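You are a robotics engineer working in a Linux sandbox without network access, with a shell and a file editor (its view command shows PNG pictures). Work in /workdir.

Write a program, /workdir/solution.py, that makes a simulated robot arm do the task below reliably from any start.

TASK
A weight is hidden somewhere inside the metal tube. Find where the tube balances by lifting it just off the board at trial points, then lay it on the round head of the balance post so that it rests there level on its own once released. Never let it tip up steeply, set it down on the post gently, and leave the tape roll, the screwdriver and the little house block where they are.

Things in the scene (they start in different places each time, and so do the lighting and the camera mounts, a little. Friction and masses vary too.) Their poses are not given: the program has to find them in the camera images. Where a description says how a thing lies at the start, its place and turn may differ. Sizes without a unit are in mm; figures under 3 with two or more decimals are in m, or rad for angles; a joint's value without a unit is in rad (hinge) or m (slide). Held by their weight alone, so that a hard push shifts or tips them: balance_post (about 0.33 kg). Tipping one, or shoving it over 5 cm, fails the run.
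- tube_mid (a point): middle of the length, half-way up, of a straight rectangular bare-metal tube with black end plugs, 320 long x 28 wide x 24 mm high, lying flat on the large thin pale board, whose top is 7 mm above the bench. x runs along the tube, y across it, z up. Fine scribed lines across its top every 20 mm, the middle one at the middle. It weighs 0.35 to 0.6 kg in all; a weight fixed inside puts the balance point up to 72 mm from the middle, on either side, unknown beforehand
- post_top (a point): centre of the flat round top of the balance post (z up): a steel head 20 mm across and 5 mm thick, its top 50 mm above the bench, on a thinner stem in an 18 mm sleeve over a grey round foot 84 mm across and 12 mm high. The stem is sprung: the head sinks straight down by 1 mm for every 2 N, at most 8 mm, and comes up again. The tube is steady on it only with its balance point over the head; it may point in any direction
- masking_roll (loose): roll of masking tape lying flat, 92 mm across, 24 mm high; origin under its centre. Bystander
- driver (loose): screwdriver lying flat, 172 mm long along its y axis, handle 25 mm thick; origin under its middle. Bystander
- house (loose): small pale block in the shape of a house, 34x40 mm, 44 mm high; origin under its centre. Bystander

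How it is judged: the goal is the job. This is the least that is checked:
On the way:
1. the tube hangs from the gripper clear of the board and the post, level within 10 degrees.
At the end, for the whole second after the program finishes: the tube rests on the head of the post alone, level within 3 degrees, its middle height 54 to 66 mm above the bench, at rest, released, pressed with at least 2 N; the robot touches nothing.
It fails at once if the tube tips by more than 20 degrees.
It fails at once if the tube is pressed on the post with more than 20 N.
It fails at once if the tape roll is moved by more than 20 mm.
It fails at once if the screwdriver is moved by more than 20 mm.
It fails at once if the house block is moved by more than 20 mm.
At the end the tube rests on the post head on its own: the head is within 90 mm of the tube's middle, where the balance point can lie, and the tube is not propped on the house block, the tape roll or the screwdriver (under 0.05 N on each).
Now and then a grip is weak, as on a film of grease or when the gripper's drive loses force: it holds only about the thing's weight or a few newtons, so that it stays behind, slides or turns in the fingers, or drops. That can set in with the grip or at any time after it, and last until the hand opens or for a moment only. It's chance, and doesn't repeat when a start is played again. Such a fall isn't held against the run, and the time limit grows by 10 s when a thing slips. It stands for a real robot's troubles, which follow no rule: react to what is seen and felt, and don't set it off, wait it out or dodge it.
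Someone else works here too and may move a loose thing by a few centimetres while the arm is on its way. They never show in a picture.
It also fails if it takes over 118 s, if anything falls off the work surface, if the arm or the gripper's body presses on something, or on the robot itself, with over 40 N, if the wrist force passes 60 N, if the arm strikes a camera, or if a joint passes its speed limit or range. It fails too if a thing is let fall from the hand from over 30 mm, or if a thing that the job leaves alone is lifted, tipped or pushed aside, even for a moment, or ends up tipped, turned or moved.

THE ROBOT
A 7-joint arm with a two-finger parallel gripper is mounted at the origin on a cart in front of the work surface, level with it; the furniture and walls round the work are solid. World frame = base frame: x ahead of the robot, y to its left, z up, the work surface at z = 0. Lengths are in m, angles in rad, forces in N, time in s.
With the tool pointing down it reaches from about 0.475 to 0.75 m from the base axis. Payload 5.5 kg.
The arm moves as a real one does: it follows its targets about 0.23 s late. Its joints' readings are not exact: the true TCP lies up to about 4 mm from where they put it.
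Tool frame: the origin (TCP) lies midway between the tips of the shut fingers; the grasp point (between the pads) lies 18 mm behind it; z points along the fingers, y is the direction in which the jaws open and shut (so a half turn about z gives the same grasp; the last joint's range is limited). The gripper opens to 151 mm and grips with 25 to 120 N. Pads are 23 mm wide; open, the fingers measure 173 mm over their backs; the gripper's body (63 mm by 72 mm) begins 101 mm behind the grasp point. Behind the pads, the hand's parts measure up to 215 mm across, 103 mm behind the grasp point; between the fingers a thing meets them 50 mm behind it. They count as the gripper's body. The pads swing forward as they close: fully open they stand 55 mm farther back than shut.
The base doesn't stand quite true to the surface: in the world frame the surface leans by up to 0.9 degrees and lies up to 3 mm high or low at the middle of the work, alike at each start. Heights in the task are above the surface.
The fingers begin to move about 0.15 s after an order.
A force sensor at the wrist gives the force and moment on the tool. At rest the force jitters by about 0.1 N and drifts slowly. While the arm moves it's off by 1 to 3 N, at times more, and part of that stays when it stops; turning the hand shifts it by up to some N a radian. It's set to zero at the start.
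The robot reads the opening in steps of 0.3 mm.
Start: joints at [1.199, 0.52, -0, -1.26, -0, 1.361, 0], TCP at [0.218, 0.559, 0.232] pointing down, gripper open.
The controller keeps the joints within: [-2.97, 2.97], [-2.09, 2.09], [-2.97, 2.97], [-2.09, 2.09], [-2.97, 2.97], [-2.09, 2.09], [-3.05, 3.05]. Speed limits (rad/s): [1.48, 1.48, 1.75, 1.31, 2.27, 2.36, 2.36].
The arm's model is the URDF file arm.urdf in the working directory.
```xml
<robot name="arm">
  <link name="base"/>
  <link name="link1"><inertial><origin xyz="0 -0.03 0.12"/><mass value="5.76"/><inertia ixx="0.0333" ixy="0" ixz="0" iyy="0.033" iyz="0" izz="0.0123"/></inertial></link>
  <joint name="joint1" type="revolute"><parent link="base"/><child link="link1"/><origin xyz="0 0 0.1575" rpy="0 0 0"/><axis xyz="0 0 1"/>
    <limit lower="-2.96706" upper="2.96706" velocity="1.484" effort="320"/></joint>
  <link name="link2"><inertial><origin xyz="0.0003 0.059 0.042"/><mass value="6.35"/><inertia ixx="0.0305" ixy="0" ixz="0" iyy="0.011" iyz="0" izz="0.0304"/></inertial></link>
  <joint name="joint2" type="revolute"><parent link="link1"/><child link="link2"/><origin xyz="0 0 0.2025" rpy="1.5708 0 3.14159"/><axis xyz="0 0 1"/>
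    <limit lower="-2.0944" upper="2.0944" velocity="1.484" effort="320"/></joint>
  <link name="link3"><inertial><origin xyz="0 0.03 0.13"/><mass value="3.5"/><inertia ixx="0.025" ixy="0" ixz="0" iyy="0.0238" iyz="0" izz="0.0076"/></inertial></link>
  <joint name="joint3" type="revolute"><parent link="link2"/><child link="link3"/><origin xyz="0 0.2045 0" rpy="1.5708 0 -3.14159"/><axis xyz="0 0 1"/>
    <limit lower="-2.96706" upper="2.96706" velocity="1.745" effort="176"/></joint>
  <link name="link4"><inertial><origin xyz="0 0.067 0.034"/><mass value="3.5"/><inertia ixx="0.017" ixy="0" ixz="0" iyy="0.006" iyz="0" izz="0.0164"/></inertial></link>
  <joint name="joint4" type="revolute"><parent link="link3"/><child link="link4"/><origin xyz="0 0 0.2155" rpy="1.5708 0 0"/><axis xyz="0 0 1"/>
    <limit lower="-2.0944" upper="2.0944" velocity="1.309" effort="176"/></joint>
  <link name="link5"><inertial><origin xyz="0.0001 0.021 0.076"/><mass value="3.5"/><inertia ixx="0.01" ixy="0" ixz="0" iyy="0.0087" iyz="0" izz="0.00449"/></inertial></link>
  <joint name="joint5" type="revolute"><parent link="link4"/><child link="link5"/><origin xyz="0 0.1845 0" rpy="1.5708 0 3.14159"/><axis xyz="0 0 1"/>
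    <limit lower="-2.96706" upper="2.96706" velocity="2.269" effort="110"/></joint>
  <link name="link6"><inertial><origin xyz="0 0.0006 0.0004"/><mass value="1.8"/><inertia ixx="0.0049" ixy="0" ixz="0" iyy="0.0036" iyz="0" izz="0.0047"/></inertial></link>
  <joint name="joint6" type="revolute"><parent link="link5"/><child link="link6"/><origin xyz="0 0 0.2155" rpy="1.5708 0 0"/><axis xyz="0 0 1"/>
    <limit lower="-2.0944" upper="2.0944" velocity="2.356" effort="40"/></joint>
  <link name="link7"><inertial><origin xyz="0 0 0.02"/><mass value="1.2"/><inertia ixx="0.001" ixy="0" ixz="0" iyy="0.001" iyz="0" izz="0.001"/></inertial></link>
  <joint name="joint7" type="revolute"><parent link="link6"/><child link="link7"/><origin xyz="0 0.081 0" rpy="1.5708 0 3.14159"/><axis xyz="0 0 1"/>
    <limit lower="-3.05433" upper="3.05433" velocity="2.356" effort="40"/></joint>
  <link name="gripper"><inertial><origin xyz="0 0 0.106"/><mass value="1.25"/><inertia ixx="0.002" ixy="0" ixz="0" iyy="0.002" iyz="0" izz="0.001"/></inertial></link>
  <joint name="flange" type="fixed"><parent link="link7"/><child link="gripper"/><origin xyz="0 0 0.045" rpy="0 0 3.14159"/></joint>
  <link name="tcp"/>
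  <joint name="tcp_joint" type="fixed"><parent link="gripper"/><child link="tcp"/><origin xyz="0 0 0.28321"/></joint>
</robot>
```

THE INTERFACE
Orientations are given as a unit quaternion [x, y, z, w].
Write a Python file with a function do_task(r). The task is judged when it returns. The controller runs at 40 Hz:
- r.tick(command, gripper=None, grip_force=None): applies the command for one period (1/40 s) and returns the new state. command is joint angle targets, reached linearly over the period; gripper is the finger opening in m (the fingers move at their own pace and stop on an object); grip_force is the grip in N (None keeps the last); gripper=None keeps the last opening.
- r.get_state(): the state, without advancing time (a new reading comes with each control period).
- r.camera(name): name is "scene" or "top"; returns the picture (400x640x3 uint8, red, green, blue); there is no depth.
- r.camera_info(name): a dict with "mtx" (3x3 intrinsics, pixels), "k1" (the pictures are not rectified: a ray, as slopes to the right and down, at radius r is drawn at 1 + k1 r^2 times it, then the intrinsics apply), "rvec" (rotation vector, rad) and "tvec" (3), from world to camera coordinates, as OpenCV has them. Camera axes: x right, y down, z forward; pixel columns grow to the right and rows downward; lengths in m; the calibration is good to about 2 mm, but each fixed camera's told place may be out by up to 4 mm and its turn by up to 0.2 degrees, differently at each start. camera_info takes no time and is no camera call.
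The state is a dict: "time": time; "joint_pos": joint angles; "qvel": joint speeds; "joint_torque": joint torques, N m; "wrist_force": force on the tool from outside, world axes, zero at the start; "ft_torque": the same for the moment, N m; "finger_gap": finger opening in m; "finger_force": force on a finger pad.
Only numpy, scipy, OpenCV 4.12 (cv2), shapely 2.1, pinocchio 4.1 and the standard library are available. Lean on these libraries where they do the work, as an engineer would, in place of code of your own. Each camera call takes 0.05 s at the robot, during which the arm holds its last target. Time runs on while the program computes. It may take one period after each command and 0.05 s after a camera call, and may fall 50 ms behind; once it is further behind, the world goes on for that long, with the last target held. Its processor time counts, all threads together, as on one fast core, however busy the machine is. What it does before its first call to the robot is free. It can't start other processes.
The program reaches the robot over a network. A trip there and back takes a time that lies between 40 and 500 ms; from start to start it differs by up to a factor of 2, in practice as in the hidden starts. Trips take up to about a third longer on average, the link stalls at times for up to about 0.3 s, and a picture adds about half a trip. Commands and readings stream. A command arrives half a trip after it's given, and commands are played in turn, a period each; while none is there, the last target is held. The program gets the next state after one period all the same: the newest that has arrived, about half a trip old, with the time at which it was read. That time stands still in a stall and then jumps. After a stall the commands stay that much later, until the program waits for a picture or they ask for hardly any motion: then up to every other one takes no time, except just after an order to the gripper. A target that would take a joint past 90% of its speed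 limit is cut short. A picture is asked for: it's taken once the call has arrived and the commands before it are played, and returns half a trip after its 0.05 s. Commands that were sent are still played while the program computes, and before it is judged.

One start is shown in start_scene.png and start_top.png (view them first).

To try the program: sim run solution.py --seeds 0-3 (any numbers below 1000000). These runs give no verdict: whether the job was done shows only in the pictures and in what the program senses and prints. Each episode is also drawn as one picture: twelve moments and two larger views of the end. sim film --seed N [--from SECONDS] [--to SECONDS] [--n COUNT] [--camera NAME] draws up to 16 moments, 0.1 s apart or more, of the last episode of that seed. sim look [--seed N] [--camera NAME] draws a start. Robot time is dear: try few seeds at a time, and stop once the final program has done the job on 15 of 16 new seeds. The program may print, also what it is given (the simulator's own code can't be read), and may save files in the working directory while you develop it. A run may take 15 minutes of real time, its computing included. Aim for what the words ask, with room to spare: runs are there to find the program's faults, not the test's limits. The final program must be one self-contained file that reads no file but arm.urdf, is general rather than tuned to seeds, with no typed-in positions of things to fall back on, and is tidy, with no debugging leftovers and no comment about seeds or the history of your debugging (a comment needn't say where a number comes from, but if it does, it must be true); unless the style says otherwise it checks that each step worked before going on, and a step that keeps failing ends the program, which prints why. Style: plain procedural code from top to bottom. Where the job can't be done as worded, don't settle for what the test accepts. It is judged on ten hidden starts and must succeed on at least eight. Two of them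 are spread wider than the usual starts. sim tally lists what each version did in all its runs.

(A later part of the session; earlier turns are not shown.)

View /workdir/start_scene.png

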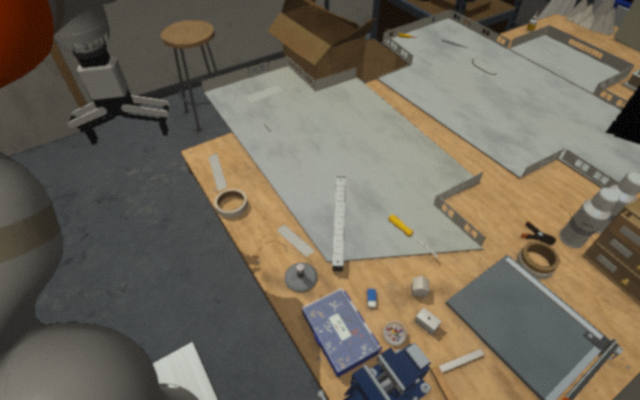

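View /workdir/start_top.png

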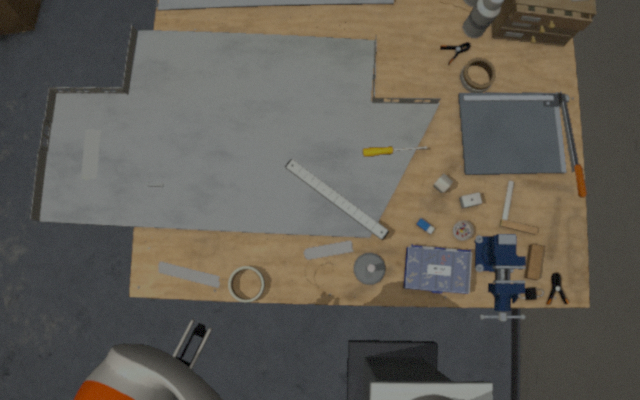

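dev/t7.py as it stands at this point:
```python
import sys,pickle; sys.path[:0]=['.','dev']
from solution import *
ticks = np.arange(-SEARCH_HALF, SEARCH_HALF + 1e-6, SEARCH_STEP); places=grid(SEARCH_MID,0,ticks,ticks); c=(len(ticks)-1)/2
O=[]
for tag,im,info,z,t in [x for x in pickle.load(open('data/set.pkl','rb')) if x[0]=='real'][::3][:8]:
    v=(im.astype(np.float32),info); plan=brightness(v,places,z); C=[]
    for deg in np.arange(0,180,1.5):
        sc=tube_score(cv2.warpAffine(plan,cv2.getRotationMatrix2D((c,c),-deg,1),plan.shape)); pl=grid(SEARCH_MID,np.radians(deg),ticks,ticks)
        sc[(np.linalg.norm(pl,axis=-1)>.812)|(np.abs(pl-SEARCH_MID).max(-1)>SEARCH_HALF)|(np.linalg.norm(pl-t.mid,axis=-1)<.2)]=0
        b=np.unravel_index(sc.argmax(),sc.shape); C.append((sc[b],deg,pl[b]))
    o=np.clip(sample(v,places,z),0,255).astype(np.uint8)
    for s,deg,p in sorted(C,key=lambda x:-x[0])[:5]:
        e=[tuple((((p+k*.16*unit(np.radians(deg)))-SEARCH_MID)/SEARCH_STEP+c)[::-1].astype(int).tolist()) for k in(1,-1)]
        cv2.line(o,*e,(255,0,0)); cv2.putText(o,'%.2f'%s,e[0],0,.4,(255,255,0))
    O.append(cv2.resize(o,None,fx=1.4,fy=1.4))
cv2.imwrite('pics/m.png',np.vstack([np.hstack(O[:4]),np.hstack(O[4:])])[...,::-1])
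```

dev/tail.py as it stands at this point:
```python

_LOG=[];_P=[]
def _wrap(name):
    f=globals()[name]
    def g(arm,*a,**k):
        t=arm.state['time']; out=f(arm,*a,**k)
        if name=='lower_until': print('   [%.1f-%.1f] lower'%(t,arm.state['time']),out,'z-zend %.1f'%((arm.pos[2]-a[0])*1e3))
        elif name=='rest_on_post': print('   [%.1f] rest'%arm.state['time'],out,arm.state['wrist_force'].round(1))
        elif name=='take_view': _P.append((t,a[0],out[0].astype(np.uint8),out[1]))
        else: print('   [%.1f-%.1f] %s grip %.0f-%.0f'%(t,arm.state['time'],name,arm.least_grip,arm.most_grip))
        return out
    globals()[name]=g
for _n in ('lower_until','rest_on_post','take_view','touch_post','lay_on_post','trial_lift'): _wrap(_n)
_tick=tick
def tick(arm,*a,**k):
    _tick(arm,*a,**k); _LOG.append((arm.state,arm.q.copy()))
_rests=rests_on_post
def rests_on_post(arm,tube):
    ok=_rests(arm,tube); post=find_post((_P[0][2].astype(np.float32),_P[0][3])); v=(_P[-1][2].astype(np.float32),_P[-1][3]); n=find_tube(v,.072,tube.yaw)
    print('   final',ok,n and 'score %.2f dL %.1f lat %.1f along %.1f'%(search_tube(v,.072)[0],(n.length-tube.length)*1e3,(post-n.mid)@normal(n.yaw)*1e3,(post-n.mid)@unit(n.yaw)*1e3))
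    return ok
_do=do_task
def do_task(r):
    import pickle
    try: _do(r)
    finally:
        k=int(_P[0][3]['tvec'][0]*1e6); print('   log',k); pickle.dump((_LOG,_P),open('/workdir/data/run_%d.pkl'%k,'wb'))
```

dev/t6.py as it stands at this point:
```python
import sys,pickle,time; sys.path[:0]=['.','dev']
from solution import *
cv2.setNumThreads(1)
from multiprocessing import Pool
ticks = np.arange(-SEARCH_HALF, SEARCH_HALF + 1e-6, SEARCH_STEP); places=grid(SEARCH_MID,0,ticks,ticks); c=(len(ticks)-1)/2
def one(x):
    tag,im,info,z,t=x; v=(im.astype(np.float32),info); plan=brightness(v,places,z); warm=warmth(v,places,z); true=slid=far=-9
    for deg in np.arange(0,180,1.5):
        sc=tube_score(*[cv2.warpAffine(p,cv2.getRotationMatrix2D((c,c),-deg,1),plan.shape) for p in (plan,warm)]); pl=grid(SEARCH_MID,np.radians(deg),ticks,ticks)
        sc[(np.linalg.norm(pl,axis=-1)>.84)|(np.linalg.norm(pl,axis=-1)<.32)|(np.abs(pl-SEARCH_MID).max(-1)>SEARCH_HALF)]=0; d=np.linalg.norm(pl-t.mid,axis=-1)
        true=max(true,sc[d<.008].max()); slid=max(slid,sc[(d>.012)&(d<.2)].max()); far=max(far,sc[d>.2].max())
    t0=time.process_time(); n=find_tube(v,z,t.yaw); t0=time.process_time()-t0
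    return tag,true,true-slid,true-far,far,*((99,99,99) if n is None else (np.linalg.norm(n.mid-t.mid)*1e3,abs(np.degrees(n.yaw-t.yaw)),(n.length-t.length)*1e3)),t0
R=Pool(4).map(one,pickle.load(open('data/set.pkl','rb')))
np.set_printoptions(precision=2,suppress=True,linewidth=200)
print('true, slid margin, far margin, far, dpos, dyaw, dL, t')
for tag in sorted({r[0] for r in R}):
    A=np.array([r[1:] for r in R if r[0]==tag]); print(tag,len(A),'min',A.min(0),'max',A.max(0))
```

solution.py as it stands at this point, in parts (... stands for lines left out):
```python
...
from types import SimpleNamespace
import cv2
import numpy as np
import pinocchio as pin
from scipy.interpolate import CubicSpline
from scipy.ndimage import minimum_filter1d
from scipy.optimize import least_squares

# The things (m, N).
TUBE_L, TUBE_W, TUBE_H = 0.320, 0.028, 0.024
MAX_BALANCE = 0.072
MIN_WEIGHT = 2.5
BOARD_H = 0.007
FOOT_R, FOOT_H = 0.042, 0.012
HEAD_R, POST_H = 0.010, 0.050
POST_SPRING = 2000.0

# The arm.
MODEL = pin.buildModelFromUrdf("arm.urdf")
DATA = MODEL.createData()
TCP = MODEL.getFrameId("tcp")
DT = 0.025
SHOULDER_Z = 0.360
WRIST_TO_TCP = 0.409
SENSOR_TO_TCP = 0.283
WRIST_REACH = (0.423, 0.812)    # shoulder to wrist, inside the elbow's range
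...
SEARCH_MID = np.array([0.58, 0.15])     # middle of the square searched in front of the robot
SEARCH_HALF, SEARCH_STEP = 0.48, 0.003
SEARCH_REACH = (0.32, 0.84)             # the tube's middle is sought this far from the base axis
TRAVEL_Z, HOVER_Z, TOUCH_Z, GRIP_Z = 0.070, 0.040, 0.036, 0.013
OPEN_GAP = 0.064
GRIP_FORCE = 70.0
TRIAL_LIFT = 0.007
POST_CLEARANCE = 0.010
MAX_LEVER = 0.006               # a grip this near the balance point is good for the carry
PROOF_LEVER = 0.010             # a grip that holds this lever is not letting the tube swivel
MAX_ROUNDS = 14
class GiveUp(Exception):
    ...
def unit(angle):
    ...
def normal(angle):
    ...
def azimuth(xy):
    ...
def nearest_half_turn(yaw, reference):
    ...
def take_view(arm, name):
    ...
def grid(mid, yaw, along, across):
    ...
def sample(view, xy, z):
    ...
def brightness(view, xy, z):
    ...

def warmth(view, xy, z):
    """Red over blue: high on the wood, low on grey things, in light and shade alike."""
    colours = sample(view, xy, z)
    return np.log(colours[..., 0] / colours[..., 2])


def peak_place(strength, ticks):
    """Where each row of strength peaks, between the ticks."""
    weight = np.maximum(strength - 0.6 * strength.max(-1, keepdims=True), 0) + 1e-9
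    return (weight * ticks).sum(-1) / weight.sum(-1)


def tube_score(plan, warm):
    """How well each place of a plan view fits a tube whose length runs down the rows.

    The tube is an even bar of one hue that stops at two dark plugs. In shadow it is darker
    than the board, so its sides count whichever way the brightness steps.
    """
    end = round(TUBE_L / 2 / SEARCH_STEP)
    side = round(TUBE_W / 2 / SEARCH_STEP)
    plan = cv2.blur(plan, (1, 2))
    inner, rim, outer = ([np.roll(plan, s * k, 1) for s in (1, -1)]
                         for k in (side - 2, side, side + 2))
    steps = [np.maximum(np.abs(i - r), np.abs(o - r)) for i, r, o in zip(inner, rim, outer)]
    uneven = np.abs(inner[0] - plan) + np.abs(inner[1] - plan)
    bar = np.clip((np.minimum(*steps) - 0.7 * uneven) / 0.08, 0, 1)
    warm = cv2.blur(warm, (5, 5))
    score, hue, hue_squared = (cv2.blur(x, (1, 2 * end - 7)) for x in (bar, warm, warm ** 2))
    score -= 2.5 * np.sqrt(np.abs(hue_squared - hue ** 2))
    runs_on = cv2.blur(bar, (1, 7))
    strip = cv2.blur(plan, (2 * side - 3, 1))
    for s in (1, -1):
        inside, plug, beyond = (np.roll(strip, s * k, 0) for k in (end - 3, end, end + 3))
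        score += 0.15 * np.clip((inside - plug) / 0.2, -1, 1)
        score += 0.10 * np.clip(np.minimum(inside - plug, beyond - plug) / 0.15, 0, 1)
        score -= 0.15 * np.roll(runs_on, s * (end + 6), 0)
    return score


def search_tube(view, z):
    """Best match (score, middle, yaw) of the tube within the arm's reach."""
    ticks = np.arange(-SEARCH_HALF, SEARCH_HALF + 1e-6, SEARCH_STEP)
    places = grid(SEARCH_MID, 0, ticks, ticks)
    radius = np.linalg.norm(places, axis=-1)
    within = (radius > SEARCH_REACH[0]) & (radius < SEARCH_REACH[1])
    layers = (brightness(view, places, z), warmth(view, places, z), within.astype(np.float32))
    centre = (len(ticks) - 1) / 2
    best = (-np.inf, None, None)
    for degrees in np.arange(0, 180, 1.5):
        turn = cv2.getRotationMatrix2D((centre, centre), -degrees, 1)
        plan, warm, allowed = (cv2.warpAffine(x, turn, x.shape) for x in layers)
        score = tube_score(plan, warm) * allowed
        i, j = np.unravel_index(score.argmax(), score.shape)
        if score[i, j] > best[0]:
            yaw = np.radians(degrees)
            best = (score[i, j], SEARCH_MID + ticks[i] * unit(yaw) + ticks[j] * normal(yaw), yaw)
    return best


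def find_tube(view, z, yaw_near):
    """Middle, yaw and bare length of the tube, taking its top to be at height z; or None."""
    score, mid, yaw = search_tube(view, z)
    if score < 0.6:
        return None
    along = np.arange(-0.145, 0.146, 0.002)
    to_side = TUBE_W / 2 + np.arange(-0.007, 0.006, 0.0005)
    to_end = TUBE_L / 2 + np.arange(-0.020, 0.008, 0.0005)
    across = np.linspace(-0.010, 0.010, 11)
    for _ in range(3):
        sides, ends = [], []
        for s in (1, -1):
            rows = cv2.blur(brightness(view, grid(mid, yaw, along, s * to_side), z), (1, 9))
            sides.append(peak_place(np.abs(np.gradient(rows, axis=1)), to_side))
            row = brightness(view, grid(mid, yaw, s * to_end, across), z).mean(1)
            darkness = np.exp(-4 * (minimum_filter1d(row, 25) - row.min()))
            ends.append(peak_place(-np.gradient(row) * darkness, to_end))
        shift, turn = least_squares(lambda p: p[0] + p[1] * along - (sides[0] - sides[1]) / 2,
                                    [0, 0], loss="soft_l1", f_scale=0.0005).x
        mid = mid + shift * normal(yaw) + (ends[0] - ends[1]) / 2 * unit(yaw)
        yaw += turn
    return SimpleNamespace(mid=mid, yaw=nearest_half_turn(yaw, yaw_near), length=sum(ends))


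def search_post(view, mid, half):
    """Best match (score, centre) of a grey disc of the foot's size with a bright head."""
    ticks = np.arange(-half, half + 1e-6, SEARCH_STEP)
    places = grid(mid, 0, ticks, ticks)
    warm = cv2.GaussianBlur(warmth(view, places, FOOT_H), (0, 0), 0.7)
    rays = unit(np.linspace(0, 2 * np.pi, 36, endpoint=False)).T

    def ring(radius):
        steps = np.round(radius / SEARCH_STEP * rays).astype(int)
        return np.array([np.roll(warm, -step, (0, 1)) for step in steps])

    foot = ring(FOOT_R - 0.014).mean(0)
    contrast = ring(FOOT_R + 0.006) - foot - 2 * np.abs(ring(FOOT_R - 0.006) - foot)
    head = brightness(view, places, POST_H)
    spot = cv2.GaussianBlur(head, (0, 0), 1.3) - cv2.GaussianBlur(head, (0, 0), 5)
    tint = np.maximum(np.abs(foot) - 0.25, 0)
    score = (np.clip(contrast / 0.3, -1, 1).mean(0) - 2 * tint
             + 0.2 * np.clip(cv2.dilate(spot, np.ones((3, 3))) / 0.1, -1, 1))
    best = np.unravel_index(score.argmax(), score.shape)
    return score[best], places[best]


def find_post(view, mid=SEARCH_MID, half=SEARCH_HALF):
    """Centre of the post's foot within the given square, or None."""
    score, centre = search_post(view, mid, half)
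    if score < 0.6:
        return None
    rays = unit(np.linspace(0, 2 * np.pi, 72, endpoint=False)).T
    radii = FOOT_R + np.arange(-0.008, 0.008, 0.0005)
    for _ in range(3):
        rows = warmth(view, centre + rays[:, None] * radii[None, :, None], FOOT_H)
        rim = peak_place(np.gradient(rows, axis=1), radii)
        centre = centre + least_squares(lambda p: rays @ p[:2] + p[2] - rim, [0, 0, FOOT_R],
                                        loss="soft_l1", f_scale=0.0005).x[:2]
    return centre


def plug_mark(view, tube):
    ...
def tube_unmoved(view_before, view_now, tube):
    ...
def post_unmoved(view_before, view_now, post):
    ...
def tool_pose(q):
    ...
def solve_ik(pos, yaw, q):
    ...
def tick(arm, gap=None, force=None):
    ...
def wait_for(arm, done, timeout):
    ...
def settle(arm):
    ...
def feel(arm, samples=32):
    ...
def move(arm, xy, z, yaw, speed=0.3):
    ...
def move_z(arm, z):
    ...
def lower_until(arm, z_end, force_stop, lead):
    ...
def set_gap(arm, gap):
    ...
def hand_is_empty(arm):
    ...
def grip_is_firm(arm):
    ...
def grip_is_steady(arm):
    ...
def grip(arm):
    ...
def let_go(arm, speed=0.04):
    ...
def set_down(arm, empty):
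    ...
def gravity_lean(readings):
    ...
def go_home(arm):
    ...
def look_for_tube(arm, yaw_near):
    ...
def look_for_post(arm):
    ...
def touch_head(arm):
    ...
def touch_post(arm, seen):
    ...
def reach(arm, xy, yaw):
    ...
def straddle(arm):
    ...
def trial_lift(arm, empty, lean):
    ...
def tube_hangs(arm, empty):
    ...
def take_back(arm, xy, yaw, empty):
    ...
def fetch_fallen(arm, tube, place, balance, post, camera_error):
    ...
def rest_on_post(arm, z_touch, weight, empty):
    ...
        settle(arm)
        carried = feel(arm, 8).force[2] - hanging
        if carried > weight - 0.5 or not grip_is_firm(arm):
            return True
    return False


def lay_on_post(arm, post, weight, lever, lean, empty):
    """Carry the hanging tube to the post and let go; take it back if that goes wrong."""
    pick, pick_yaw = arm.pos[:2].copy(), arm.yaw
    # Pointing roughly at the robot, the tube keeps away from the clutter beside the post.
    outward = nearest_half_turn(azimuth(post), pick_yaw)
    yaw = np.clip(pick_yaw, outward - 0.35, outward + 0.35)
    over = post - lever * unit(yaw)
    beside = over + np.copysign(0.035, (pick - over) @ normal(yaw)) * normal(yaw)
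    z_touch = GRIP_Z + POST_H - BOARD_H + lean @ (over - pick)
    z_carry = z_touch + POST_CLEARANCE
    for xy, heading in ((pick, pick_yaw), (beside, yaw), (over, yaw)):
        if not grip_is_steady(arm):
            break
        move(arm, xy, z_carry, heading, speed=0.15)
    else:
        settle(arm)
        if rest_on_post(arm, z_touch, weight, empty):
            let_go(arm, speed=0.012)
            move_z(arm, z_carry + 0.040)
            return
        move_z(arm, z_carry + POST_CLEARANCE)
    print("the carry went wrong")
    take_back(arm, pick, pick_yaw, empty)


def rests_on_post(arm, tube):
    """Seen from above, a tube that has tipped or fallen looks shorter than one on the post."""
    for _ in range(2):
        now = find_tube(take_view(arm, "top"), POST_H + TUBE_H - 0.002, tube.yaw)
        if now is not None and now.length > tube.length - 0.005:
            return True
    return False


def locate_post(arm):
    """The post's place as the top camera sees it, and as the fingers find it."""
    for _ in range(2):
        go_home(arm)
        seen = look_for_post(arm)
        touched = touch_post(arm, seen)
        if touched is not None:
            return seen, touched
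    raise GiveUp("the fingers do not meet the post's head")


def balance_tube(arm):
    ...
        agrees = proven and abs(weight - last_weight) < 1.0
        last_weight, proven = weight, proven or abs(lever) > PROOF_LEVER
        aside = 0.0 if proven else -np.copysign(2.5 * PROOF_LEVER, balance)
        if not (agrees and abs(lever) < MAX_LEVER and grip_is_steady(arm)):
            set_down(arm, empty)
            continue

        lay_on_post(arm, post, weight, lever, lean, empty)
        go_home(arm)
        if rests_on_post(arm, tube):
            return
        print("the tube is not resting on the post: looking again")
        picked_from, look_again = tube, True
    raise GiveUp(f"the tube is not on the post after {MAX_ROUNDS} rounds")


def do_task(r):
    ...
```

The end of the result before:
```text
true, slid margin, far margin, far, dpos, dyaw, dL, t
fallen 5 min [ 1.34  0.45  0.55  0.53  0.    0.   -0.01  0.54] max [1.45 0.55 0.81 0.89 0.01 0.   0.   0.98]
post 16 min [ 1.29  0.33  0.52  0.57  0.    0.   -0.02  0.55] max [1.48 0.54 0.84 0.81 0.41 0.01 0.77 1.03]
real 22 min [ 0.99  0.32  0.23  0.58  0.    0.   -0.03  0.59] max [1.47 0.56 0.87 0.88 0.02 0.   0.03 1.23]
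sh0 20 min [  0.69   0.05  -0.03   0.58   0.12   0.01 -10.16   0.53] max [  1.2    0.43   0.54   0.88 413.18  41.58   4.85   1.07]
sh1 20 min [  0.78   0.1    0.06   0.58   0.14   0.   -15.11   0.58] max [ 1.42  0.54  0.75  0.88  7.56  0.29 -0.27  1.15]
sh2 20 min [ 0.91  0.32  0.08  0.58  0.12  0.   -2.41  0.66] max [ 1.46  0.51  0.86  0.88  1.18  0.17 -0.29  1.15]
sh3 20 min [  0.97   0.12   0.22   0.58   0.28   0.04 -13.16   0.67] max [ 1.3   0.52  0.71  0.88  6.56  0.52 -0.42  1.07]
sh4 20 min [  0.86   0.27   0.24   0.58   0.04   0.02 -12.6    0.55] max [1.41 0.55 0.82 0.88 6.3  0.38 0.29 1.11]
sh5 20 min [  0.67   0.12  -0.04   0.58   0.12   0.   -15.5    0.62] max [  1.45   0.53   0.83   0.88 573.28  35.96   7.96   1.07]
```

```bash
cd /workdir; sed -i 's/tube_score(cv2.warpAffine(plan,cv2.getRotationMatrix2D((c,c),-deg,1),plan.shape))/tube_score(*[cv2.warpAffine(p,cv2.getRotationMatrix2D((c,c),-deg,1),plan.shape) for p in (plan,warm)])/; s/; C=\[\]/; C=[]; warm=warmth(v,places,z)/; s/(np.linalg.norm(pl,axis=-1)>.812)/(np.linalg.norm(pl,axis=-1)>.84)|(np.linalg.norm(pl,axis=-1)<.32)/; s/\[::3\]\[:8\]/[::2][:8]/; s/\[:5\]:/[:2]:/' dev/t7.py; python3 dev/t7.py
```

View /workdir/pics/m.png

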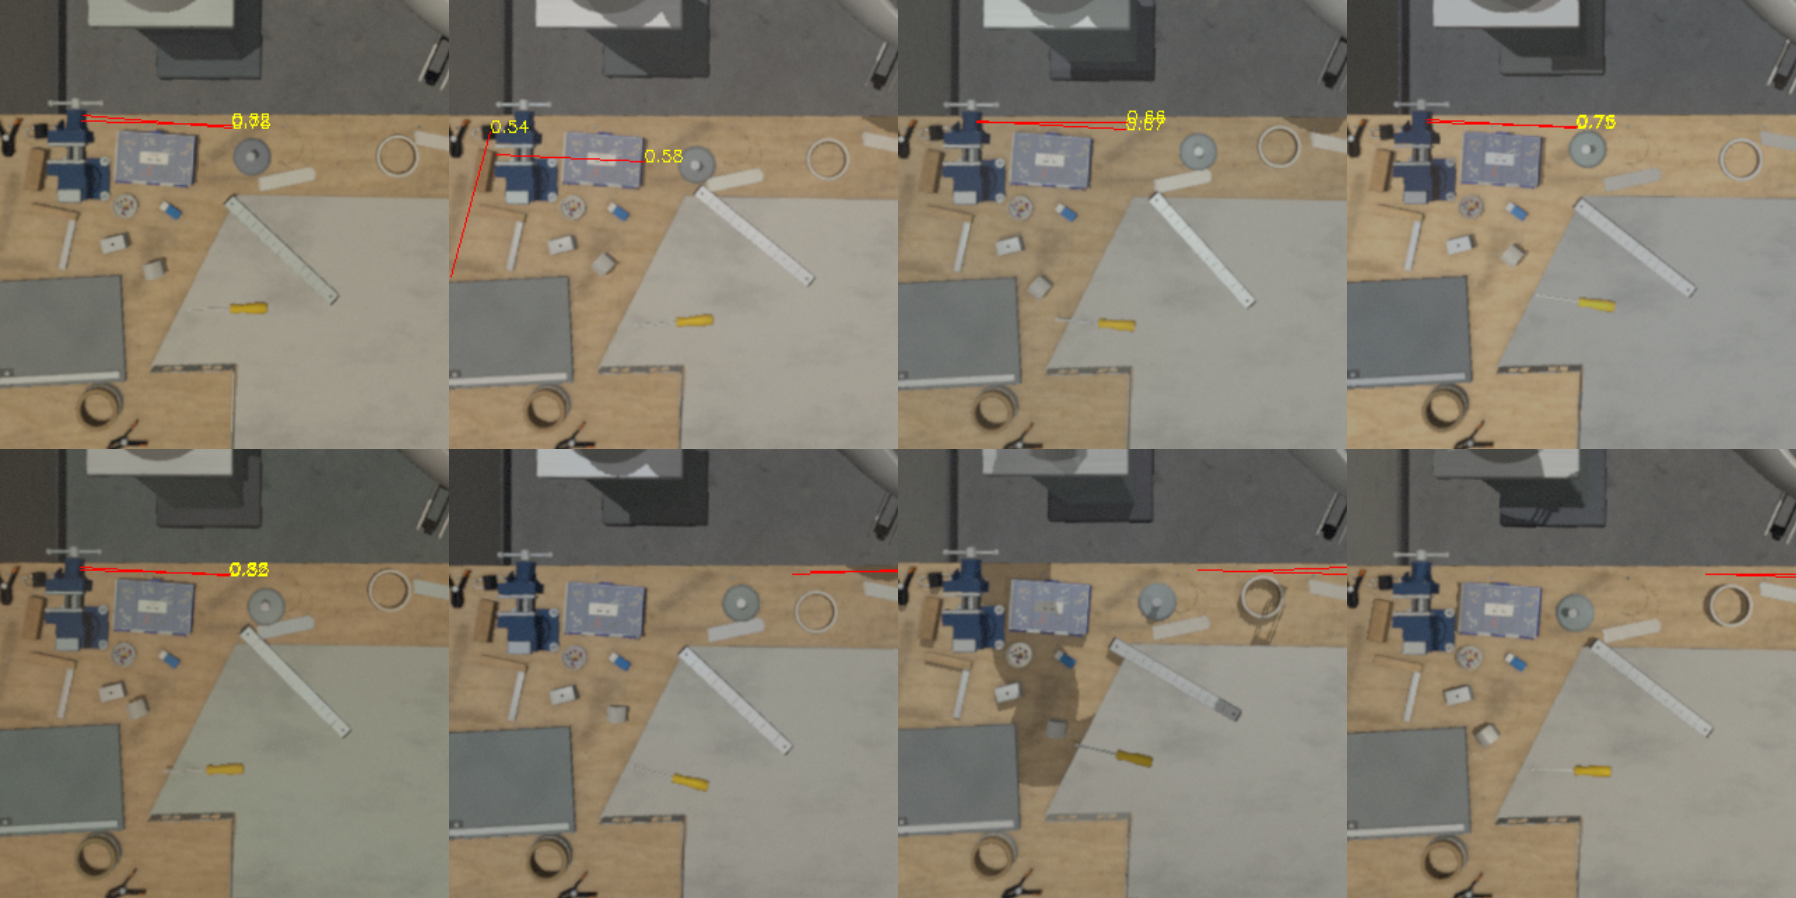

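```bash
cd /workdir; python3 - <<'E'
s=open('solution.py').read()
def rep(a,b):
    global s
    assert s.count(a)==1,(a,s.count(a)); s=s.replace(a,b)
rep("    score -= 2.5 * np.sqrt(np.abs(hue_squared - hue ** 2))\n","    score -= 2.5 * np.sqrt(np.abs(hue_squared - hue ** 2)) + tint_penalty(hue)\n")
rep('''    tint = np.maximum(np.abs(foot) - 0.25, 0)
    score = (np.clip(contrast / 0.3, -1, 1).mean(0) - 2 * tint
''','''    score = (np.clip(contrast / 0.3, -1, 1).mean(0) - tint_penalty(foot)
''')
rep('''def peak_place(''','''def tint_penalty(warm):
    """Zero for a grey thing, even under tinted light."""
    return 2 * np.maximum(np.abs(warm) - 0.25, 0)


def peak_place(''')
rep("even bar of one hue","even grey bar")
rep("score < 0.6:\n        return None\n    along","score < 0.5:\n        return None\n    along")
rep("MAX_BALANCE = 0.072\n","BARE_L = 0.311                  # the bright part between the plugs, as the cameras see it\nMAX_BALANCE = 0.072\n")
a=s.index('def rests_on_post(');b=s.index('def locate_post')
s=s[:a]+'''def rests_on_post(arm, post_seen):
    """Only a level tube at the head's height shows its true length when measured there."""
    for camera in ("top", "scene"):
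        tube = find_tube(take_view(arm, camera), POST_H + TUBE_H - 0.002, 0.0)
        if (tube is not None and abs(tube.length - BARE_L) < 0.005
                and abs((post_seen - tube.mid) @ normal(tube.yaw)) < 2 * HEAD_R):
            return True
    return False


'''+s[b:]
rep('''    """Carry the hanging tube to the post and let go; take it back if that goes wrong."""
''','''    """Carry the hanging tube to the post and let go; False if it had to be taken back instead."""
''')
rep('''            move_z(arm, z_carry + 0.040)
            return
        move_z(arm, z_carry + POST_CLEARANCE)
    print("the carry went wrong")
    take_back(arm, pick, pick_yaw, empty)
''','''            move_z(arm, z_carry + 0.040)
            return "released"
        print("the tube did not meet the post")
        move_z(arm, z_carry + POST_CLEARANCE)
    print(f"carry broken off, grip {arm.least_grip:.0f} to {arm.most_grip:.0f} N")
    return "taken back" if take_back(arm, pick, pick_yaw, empty) else "lost"
''')
rep('''    """Carry the hanging tube to the post and let go; False if it had to be taken back instead."""
''','''    """Carry the hanging tube to the post; returns "released", "taken back" or "lost"."""
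''')
rep('''        lay_on_post(arm, post, weight, lever, lean, empty)
        go_home(arm)
        if rests_on_post(arm, tube):
''','''        if lay_on_post(arm, post, weight, lever, lean, empty) == "taken back":
            continue
        go_home(arm)
        if rests_on_post(arm, post_seen):
''')
open('solution.py','w').write(s)
t=open('dev/tail.py').read()
t=t.replace("def rests_on_post(arm,tube):\n    ok=_rests(arm,tube); post=find_post((_P[0][2].astype(np.float32),_P[0][3]));","def rests_on_post(arm,post):\n    ok=_rests(arm,post);").replace("tube.yaw","0.6").replace("tube.length","BARE_L").replace("v=(_P[-1][2].astype(np.float32),_P[-1][3])","p=[x for x in _P if x[1]=='top'][-1]; v=(p[2].astype(np.float32),p[3])")
open('dev/tail.py','w').write(t)
E
python3 dev/t6.py; python3 - <<'E'
import sys,pickle; sys.path[:0]=['.']
from solution import *
for k in (312637,305452):
    P=pickle.load(open('data/run_%d.pkl'%k,'rb'))[1]; post=find_post((P[0][2].astype(np.float32),P[0][3]))
    v=(P[-1][2].astype(np.float32),P[-1][3]); t=find_tube(v,.072,0); print(P[-1][1],search_tube(v,.072)[0],t,(post-t.mid)@normal(t.yaw))
for tag,im,info,z,t in pickle.load(open('data/set.pkl','rb')):
    if tag in('fallen','post'): print(tag,round((find_tube((im.astype(np.float32),info),.072,0).length-BARE_L)*1e3,1),end='; ')
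E
```

```text
true, slid margin, far margin, far, dpos, dyaw, dL, t
fallen 5 min [ 1.34  0.45  0.76  0.42  0.    0.   -0.01  0.54] max [1.45 0.55 0.98 0.67 0.01 0.   0.   1.  ]
post 16 min [ 1.29  0.33  0.52  0.45  0.    0.   -0.02  0.56] max [1.48 0.54 0.96 0.78 0.41 0.01 0.77 1.11]
real 22 min [ 0.99  0.32  0.27  0.45  0.    0.   -0.03  0.47] max [1.47 0.56 1.   0.72 0.02 0.   0.03 0.88]
sh0 20 min [ 0.69  0.05  0.11  0.45  0.12  0.01 -9.53  0.47] max [ 1.2   0.43  0.64  0.72  3.81  0.36 -0.5   0.97]
sh1 20 min [  0.78   0.1    0.06   0.45   0.14   0.   -15.11   0.47] max [ 1.42  0.54  0.91  0.72  7.56  0.29 -0.27  1.04]
sh2 20 min [ 0.91  0.32  0.26  0.45  0.12  0.   -2.41  0.47] max [ 1.46  0.51  0.96  0.72  1.18  0.17 -0.29  1.  ]
sh3 20 min [  0.97   0.12   0.31   0.45   0.28   0.04 -13.16   0.47] max [ 1.3   0.52  0.8   0.72  6.56  0.52 -0.42  1.  ]
sh4 20 min [  0.86   0.27   0.28   0.45   0.04   0.02 -12.6    0.46] max [1.41 0.55 0.96 0.72 6.3  0.38 0.29 1.02]
sh5 20 min [  0.67   0.12  -0.04   0.45   0.12   0.   -15.5    0.47] max [  1.45   0.53   0.97   0.72 573.28  35.96   7.96   1.04]
scene 1.2902806 namespace(mid=array([0.40257817, 0.20615572]), yaw=np.float64(0.8117101132766611), length=np.float64(0.31059869798187845)) 0.001352054272130922
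scene 1.4308457 namespace(mid=array([0.38034042, 0.14234833]), yaw=np.float64(0.7521827594611513), length=np.float64(0.31331167990838094)) 0.0034597081347534004
post 0.3; fallen -9.8; post 0.8; fallen -8.8; post 0.4; post 0.9; post 0.6; post -0.5; fallen -7.5; post 2.0; fallen -9.2; post 2.6; post 0.5; post 1.6; fallen -10.5; post 0.2; post 1.0; post 1.0; post 1.5; post 0.8; post 1.6;
```

```bash
cd /workdir; python3 - <<'E'
s=open('solution.py').read()
def rep(a,b):
    global s
    assert s.count(a)==1,(a,s.count(a)); s=s.replace(a,b)
rep('''    radius = np.linalg.norm(places, axis=-1)
    within = (radius > SEARCH_REACH[0]) & (radius < SEARCH_REACH[1])
    layers = (brightness(view, places, z), warmth(view, places, z), within.astype(np.float32))
''','''    bright, warm = brightness(view, places, z), warmth(view, places, z)
    board = (bright > np.median(bright) - 0.1) & (tint_penalty(warm) < 0.05)
    radius = np.linalg.norm(places, axis=-1)
    within = (radius > SEARCH_REACH[0]) & (radius < SEARCH_REACH[1])
    prior = np.where(within, 0.25 * cv2.blur(board.astype(np.float32), (41, 41)), -2)
''')
rep('''        plan, warm, allowed = (cv2.warpAffine(x, turn, x.shape) for x in layers)
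        score = tube_score(plan, warm) * allowed
''','''        turned = [cv2.warpAffine(x, turn, x.shape, borderValue=-2) for x in (bright, warm, prior)]
        score = tube_score(turned[0], turned[1]) + turned[2]
''')
rep('''"""Best match (score, middle, yaw) of the tube within the arm's reach."""''','''"""Best match (score, middle, yaw) of the tube within reach, favouring the pale board."""''')
rep("score < 0.5:\n        return None\n    along","score < 0.75:\n        return None\n    along")
open('solution.py','w').write(s)
E
cat > dev/t8.py <<'E'
import sys,pickle,time,inspect; sys.path[:0]=['.','dev']
import solution as S
from solution import *
cv2.setNumThreads(1)
from multiprocessing import Pool
src=inspect.getsource(search_tube).replace("def search_tube(view, z)","def st(view,z,mid)").replace("radius < SEARCH_REACH[1])","radius < SEARCH_REACH[1])&(np.linalg.norm(places-mid,axis=-1)>.2)")
exec(src,S.__dict__)
def one(x):
    tag,im,info,z,t=x; v=(im.astype(np.float32),info); a=search_tube(v,z); b=S.st(v,z,t.mid); n=find_tube(v,z,t.yaw)
    return tag,a[0],a[0]-b[0],b[0],99 if n is None else np.linalg.norm(n.mid-t.mid)*1e3
R=Pool(4).map(one,pickle.load(open('data/set.pkl','rb')))
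np.set_printoptions(precision=2,suppress=True,linewidth=200)
for tag in sorted({r[0] for r in R}):
    A=np.array([r[1:] for r in R if r[0]==tag]); print(tag,len(A),'min',A.min(0),'max',A.max(0))
E
python3 dev/t8.py; awk 'length>100' solution.py
(cat solution.py dev/tail.py dev/drop.py; echo "DROP_AT=0.11") > dev/drop_7.py; sim run dev/drop_7.py --seeds 106
```

```text
fallen 5 min [1.45 0.87 0.53 0.  ] max [1.65 1.06 0.71 0.01]
post 16 min [1.37 0.43 0.53 0.  ] max [1.59 1.05 0.99 0.41]
real 22 min [1.24 0.48 0.53 0.  ] max [1.72 1.15 0.79 0.02]
sh0 20 min [0.94 0.21 0.56 0.12] max [1.41 0.7  0.79 3.81]
sh1 20 min [1.03 0.26 0.55 0.14] max [1.67 1.1  0.79 7.56]
sh2 20 min [1.15 0.44 0.53 0.12] max [1.71 1.14 0.79 1.18]
sh3 20 min [1.2  0.44 0.57 0.28] max [1.55 0.91 0.79 6.56]
sh4 20 min [1.11 0.47 0.53 0.04] max [1.65 1.09 0.79 6.3 ]
sh5 20 min [0.92 0.16 0.54 0.12] max [1.7  1.12 0.79 7.74]
seed 106: ran (100.06 s, 5.75 s of it while the program computed)
  peaks (forces smoothed over 0.04 s; joint_speed as a share of its limit): {'wrist_N': 21.95, 'joint_speed': 0.6}
  printed:
       [0.4-20.2] touch_post grip 0-1
    post touched [1.3 4.1] mm from where it was seen
       [26.1-29.8] trial_lift grip 64-71
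    trial lift: 4.3 N, balance point +47.8 mm from the grip, +47.8 mm from the middle
       [29.8-32.8] lower True z-zend 0.9
       [36.6-40.3] trial_lift grip 69-71
    trial lift: 4.2 N, balance point +2.8 mm from the grip, +50.6 mm from the middle
       DROP at 42.2667
    carry broken off, grip 0 to 71 N
       [40.3-45.6] lay_on_post grip 0-71
       final False score 1.11 dL -9.8 lat 41.8 along -41.6
    the tube is not resting on the post: looking again
    fetching the fallen tube
       [66.9-74.3] lower True z-zend 0.7
       [77.6-81.3] trial_lift grip 63-71
    trial lift: 4.3 N, balance point +0.0 mm from the grip, +50.6 mm from the middle
       [85.9-88.9] lower True z-zend 9.4
       [90.2] rest True [-0.7 -0.5  1.2]
       [81.3-92.8] lay_on_post grip 0-72
       final True score 1.45 dL 0.4 lat -1.0 along 50.5
    done: the tube rests level on the post
       log 258183
seed 106 drawn, picture: /workdir/pics/film_53_106.png
1 run
```

```bash
cd /workdir; sim run solution.py --seeds 200-207 | grep -v drawn
```

```text
seed 200: ran (63.5 s, 1.47 s of it while the program computed)
  peaks (forces smoothed over 0.04 s; joint_speed as a share of its limit): {'wrist_N': 18.3, 'joint_speed': 0.6}
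  printed:
    post touched [1.7 5. ] mm from where it was seen
    trial lift: 5.1 N, balance point -5.4 mm from the grip, -5.4 mm from the middle
    trial lift: 4.8 N, balance point -24.5 mm from the grip, -4.9 mm from the middle
    trial lift: 4.3 N, balance point +0.3 mm from the grip, -4.6 mm from the middle
    done: the tube rests level on the post
seed 201: ran (65.35 s, 1.5 s of it while the program computed)
  peaks (forces smoothed over 0.04 s; joint_speed as a share of its limit): {'wrist_N': 17.66, 'joint_speed': 0.6}
  printed:
    post touched [0. 0.] mm from where it was seen
    trial lift: 3.9 N, balance point +0.6 mm from the grip, +0.6 mm from the middle
    trial lift: 4.3 N, balance point +24.6 mm from the grip, +0.3 mm from the middle
    trial lift: 4.1 N, balance point -0.5 mm from the grip, -0.2 mm from the middle
    done: the tube rests level on the post
seed 202: ran (73.57 s, 1.33 s of it while the program computed)
  peaks (forces smoothed over 0.04 s; joint_speed as a share of its limit): {'wrist_N': 18.16, 'joint_speed': 0.6}
  printed:
    post touched [-1.4  2.2] mm from where it was seen
    the grip did not hold: gripping again
    trial lift: 4.6 N, balance point +8.7 mm from the grip, +8.7 mm from the middle
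    trial lift: 4.9 N, balance point +23.7 mm from the grip, +7.4 mm from the middle
    trial lift: 4.8 N, balance point +0.9 mm from the grip, +8.3 mm from the middle
    done: the tube rests level on the post
seed 203: ran (69.46 s, 1.93 s of it while the program computed)
  peaks (forces smoothed over 0.04 s; joint_speed as a share of its limit): {'wrist_N': 21.94, 'joint_speed': 0.61}; upsets: ['balance_tube was moved 23 mm at 20.8 s']
  printed:
    post touched [ 0.9 -1.4] mm from where it was seen
    something has moved: looking again
    the grip did not hold: gripping again
    trial lift: 5.0 N, balance point -46.1 mm from the grip, -46.1 mm from the middle
    trial lift: 5.1 N, balance point -1.6 mm from the grip, -47.7 mm from the middle
    done: the tube rests level on the post
seed 204: ran (61.98 s, 1.27 s of it while the program computed)
  peaks (forces smoothed over 0.04 s; joint_speed as a share of its limit): {'wrist_N': 17.2, 'joint_speed': 0.6}
  printed:
    post touched [-2.7  4. ] mm from where it was seen
    the grip did not hold: gripping again
    trial lift: 4.0 N, balance point +36.2 mm from the grip, +36.2 mm from the middle
    trial lift: 4.0 N, balance point +3.1 mm from the grip, +39.4 mm from the middle
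    done: the tube rests level on the post
seed 205: ran (61.3 s, 1.88 s of it while the program computed)
  peaks (forces smoothed over 0.04 s; joint_speed as a share of its limit): {'wrist_N': 18.48, 'joint_speed': 0.61}; upsets: ['balance_tube was moved 21 mm at 3.7 s']
  printed:
    post touched [0.8 2.2] mm from where it was seen
    something has moved: looking again
    trial lift: 4.3 N, balance point +53.9 mm from the grip, +53.9 mm from the middle
    trial lift: 4.7 N, balance point -4.3 mm from the grip, +49.6 mm from the middle
    done: the tube rests level on the post
seed 206: ran (63.02 s, 2.09 s of it while the program computed)
  peaks (forces smoothed over 0.04 s; joint_speed as a share of its limit): {'wrist_N': 16.86, 'joint_speed': 0.6}; upsets: ['balance_tube was moved 22 mm at 4.3 s']
  printed:
    post touched [1.2 4.4] mm from where it was seen
    something has moved: looking again
    trial lift: 5.3 N, balance point +55.1 mm from the grip, +55.1 mm from the middle
    trial lift: 5.1 N, balance point -3.7 mm from the grip, +51.4 mm from the middle
    done: the tube rests level on the post
seed 207: ran (72.67 s, 1.98 s of it while the program computed)
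  peaks (forces smoothed over 0.04 s; joint_speed as a share of its limit): {'wrist_N': 17.37, 'joint_speed': 0.61}; upsets: ['balance_tube was moved 16 mm at 3.8 s']
  printed:
    post touched [1.2 4.9] mm from where it was seen
    something has moved: looking again
    trial lift: 5.7 N, balance point +2.3 mm from the grip, +2.3 mm from the middle
    trial lift: 5.3 N, balance point +24.8 mm from the grip, +2.1 mm from the middle
    trial lift: 5.2 N, balance point +0.5 mm from the grip, +2.5 mm from the middle
    done: the tube rests level on the post
8 run
```

```bash
cd /workdir; sim run solution.py --seeds 208-215 | grep -v drawn; python3 - <<'E'
import cv2,glob,numpy as np
T=[]
for s in range(200,216):
    im=cv2.imread(glob.glob('pics/film_*_%d.png'%s)[0])
    a=cv2.resize(im[55:205,70:250],(240,200)); b=im[675+130:675+390,600+150:600+462]
    t=np.hstack([a,cv2.resize(b,(240,200))]); cv2.putText(t,str(s),(3,15),0,.6,(0,255,255),2); T.append(t)
cv2.imwrite('pics/m.png',np.vstack([np.hstack(T[i:i+4]) for i in range(0,16,4)]))
E
sim tally solution.py
```

View /workdir/pics/m.png

```text
seed 208: ran (56.12 s, 1.26 s of it while the program computed)
  peaks (forces smoothed over 0.04 s; joint_speed as a share of its limit): {'wrist_N': 19.46, 'joint_speed': 0.6}
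  printed:
    post touched [0.1 0.3] mm from where it was seen
    trial lift: 5.4 N, balance point -36.0 mm from the grip, -36.0 mm from the middle
    trial lift: 5.4 N, balance point -1.1 mm from the grip, -37.1 mm from the middle
    done: the tube rests level on the post
seed 209: ran (53.82 s, 1.41 s of it while the program computed)
  peaks (forces smoothed over 0.04 s; joint_speed as a share of its limit): {'wrist_N': 18.42, 'joint_speed': 0.61}
  printed:
    post touched [2.1 5. ] mm from where it was seen
    trial lift: 5.2 N, balance point -29.8 mm from the grip, -29.8 mm from the middle
    trial lift: 5.3 N, balance point -0.8 mm from the grip, -30.6 mm from the middle
    done: the tube rests level on the post
seed 210: ran (76.87 s, 2.02 s of it while the program computed)
  peaks (forces smoothed over 0.04 s; joint_speed as a share of its limit): {'wrist_N': 18.39, 'joint_speed': 0.6}; upsets: ['balance_tube was moved 23 mm at 6.2 s']
  printed:
    post touched [2.4 7.8] mm from where it was seen
    something has moved: looking again
    trial lift: 4.8 N, balance point -7.9 mm from the grip, -7.9 mm from the middle
    trial lift: 4.4 N, balance point -24.3 mm from the grip, -7.2 mm from the middle
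    trial lift: 4.3 N, balance point +0.7 mm from the grip, -6.5 mm from the middle
    done: the tube rests level on the post
seed 211: ran (66.0 s, 1.82 s of it while the program computed)
  peaks (forces smoothed over 0.04 s; joint_speed as a share of its limit): {'wrist_N': 20.29, 'joint_speed': 0.6}; upsets: ['balance_tube was moved 22 mm at 4.9 s']
  printed:
    post touched [0.6 2.4] mm from where it was seen
    something has moved: looking again
    trial lift: 5.4 N, balance point -66.9 mm from the grip, -66.9 mm from the middle
    trial lift: 5.3 N, balance point -1.2 mm from the grip, -68.2 mm from the middle
    done: the tube rests level on the post
seed 212: ran (60.46 s, 1.38 s of it while the program computed)
  peaks (forces smoothed over 0.04 s; joint_speed as a share of its limit): {'wrist_N': 18.75, 'joint_speed': 0.6}
  printed:
    post touched [0.1 0.3] mm from where it was seen
    trial lift: 5.8 N, balance point +49.3 mm from the grip, +49.3 mm from the middle
    trial lift: 5.6 N, balance point +1.1 mm from the grip, +50.4 mm from the middle
    done: the tube rests level on the post
seed 213: ran (54.48 s, 1.3 s of it while the program computed)
  peaks (forces smoothed over 0.04 s; joint_speed as a share of its limit): {'wrist_N': 18.73, 'joint_speed': 0.6}
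  printed:
    post touched [0.3 0.9] mm from where it was seen
    trial lift: 5.2 N, balance point -44.5 mm from the grip, -44.5 mm from the middle
    trial lift: 5.0 N, balance point -1.5 mm from the grip, -46.0 mm from the middle
    done: the tube rests level on the post
seed 214: ran (71.25 s, 2.36 s of it while the program computed)
  peaks (forces smoothed over 0.04 s; joint_speed as a share of its limit): {'wrist_N': 20.58, 'joint_speed': 0.59}; upsets: ['balance_tube was moved 24 mm at 4.5 s']
  printed:
    post touched [0.8 3.7] mm from where it was seen
    something has moved: looking again
    the grip did not hold: gripping again
    trial lift: 5.6 N, balance point -42.7 mm from the grip, -42.7 mm from the middle
    trial lift: 5.0 N, balance point +0.1 mm from the grip, -42.6 mm from the middle
    done: the tube rests level on the post
seed 215: ran (64.17 s, 2.14 s of it while the program computed)
  peaks (forces smoothed over 0.04 s; joint_speed as a share of its limit): {'wrist_N': 18.2, 'joint_speed': 0.6}; upsets: ['balance_tube was moved 25 mm at 3.7 s']
  printed:
    post touched [0. 0.] mm from where it was seen
    something has moved: looking again
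    trial lift: 4.5 N, balance point +58.3 mm from the grip, +58.3 mm from the middle
    trial lift: 5.0 N, balance point -2.6 mm from the grip, +55.7 mm from the middle
    done: the tube rests level on the post
8 run
versions 1-3: 22 runs
version 4, dev/e2.py: 4 runs, on seeds 0-3; peak wrist force 23 N, highest fall 0 mm, largest shift of a thing to be left alone 0 mm
version 5, dev/dbg.py: 4 runs, on seeds 0-3; peak wrist force 21 N, highest fall 0 mm, largest shift of a thing to be left alone 0 mm
version 6, dev/drop_4.py: 1 runs, on seeds 4; peak wrist force 23 N, highest fall 35 mm, largest shift of a thing to be left alone 0 mm
version 7, dev/drop_5.py: 1 runs, on seeds 5; peak wrist force 26 N, highest fall 36 mm, largest shift of a thing to be left alone 0 mm
version 8, dev/drop_6.py: 1 runs, on seeds 6; peak wrist force 34 N, highest fall 28 mm, largest shift of a thing to be left alone 0 mm
version 9, dev/drop_7.py: 2 runs, on seeds 7-8; peak wrist force 24 N, highest fall 36 mm, largest shift of a thing to be left alone 0 mm
version 10, dev/dbg.py: 6 runs, on seeds 9-14; peak wrist force 23 N, highest fall 0 mm, largest shift of a thing to be left alone 0 mm
version 11, dev/dbg.py: 2 runs, on seeds 14-15; peak wrist force 19 N, highest fall 0 mm, largest shift of a thing to be left alone 0 mm
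version 12, solution.py: 8 runs, on seeds 100-107; peak wrist force 20 N, highest fall 0 mm, largest shift of a thing to be left alone 0 mm
version 13, dev/cap2.py: 1 runs, on seeds 106; peak wrist force 0 N, highest fall 0 mm, largest shift of a thing to be left alone 0 mm
version 14, dev/drop_7.py: 1 runs, on seeds 106; peak wrist force 22 N, highest fall 16 mm, largest shift of a thing to be left alone 0 mm
version 15, solution.py as it stands: 16 runs, on seeds 200-215; peak wrist force 22 N, highest fall 0 mm, largest shift of a thing to be left alone 0 mm
```

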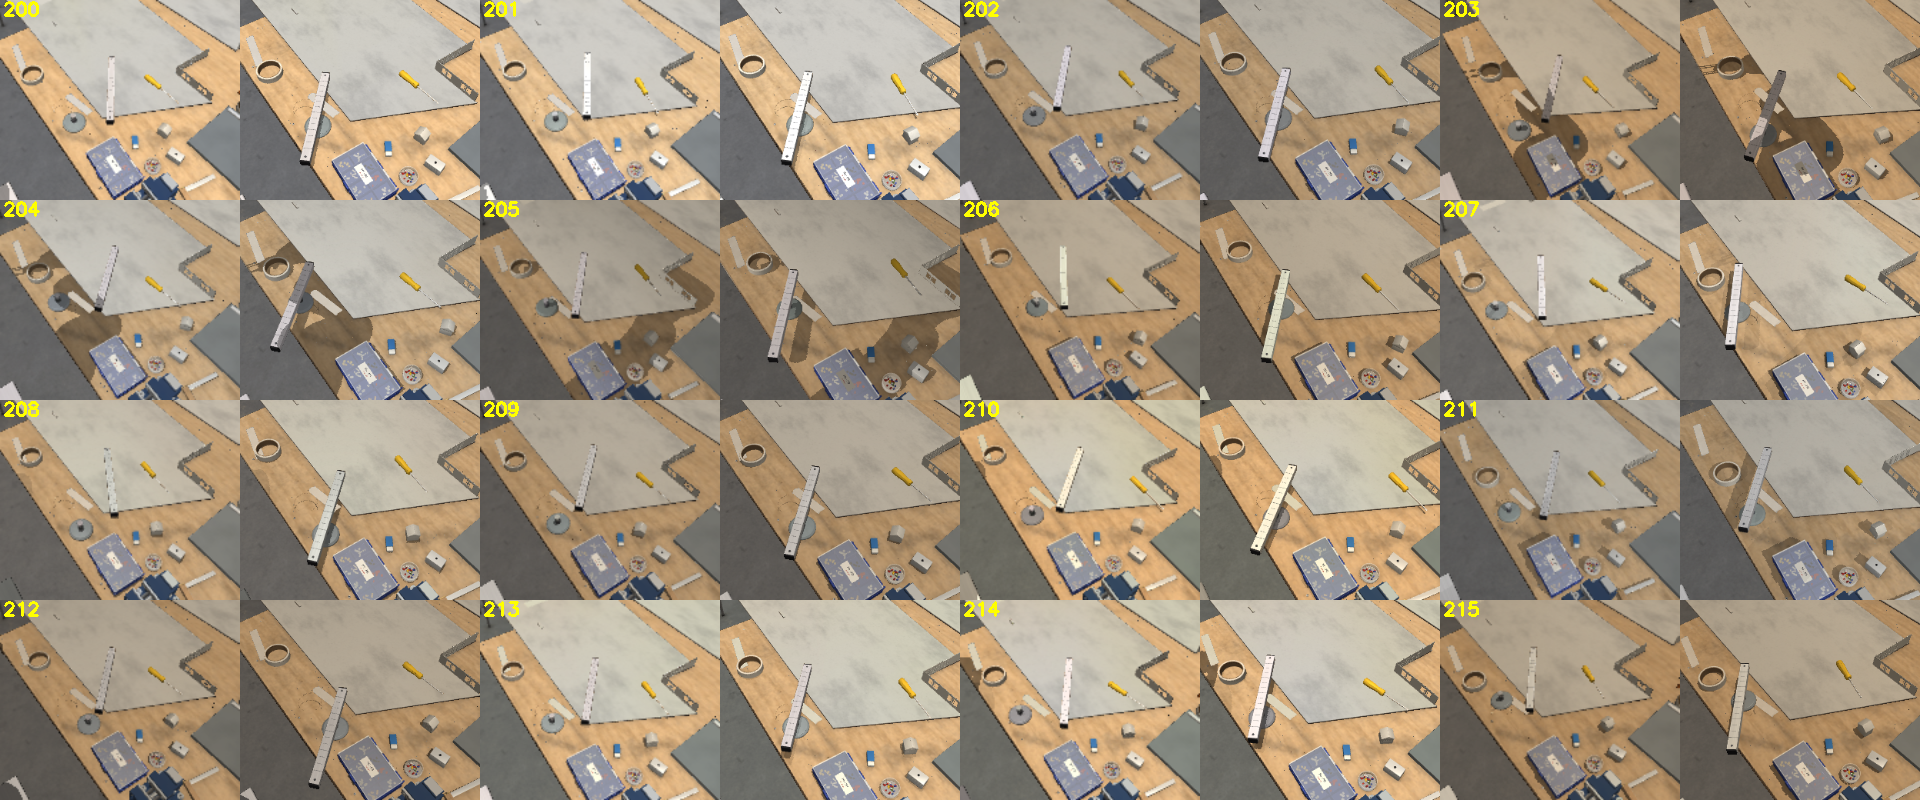

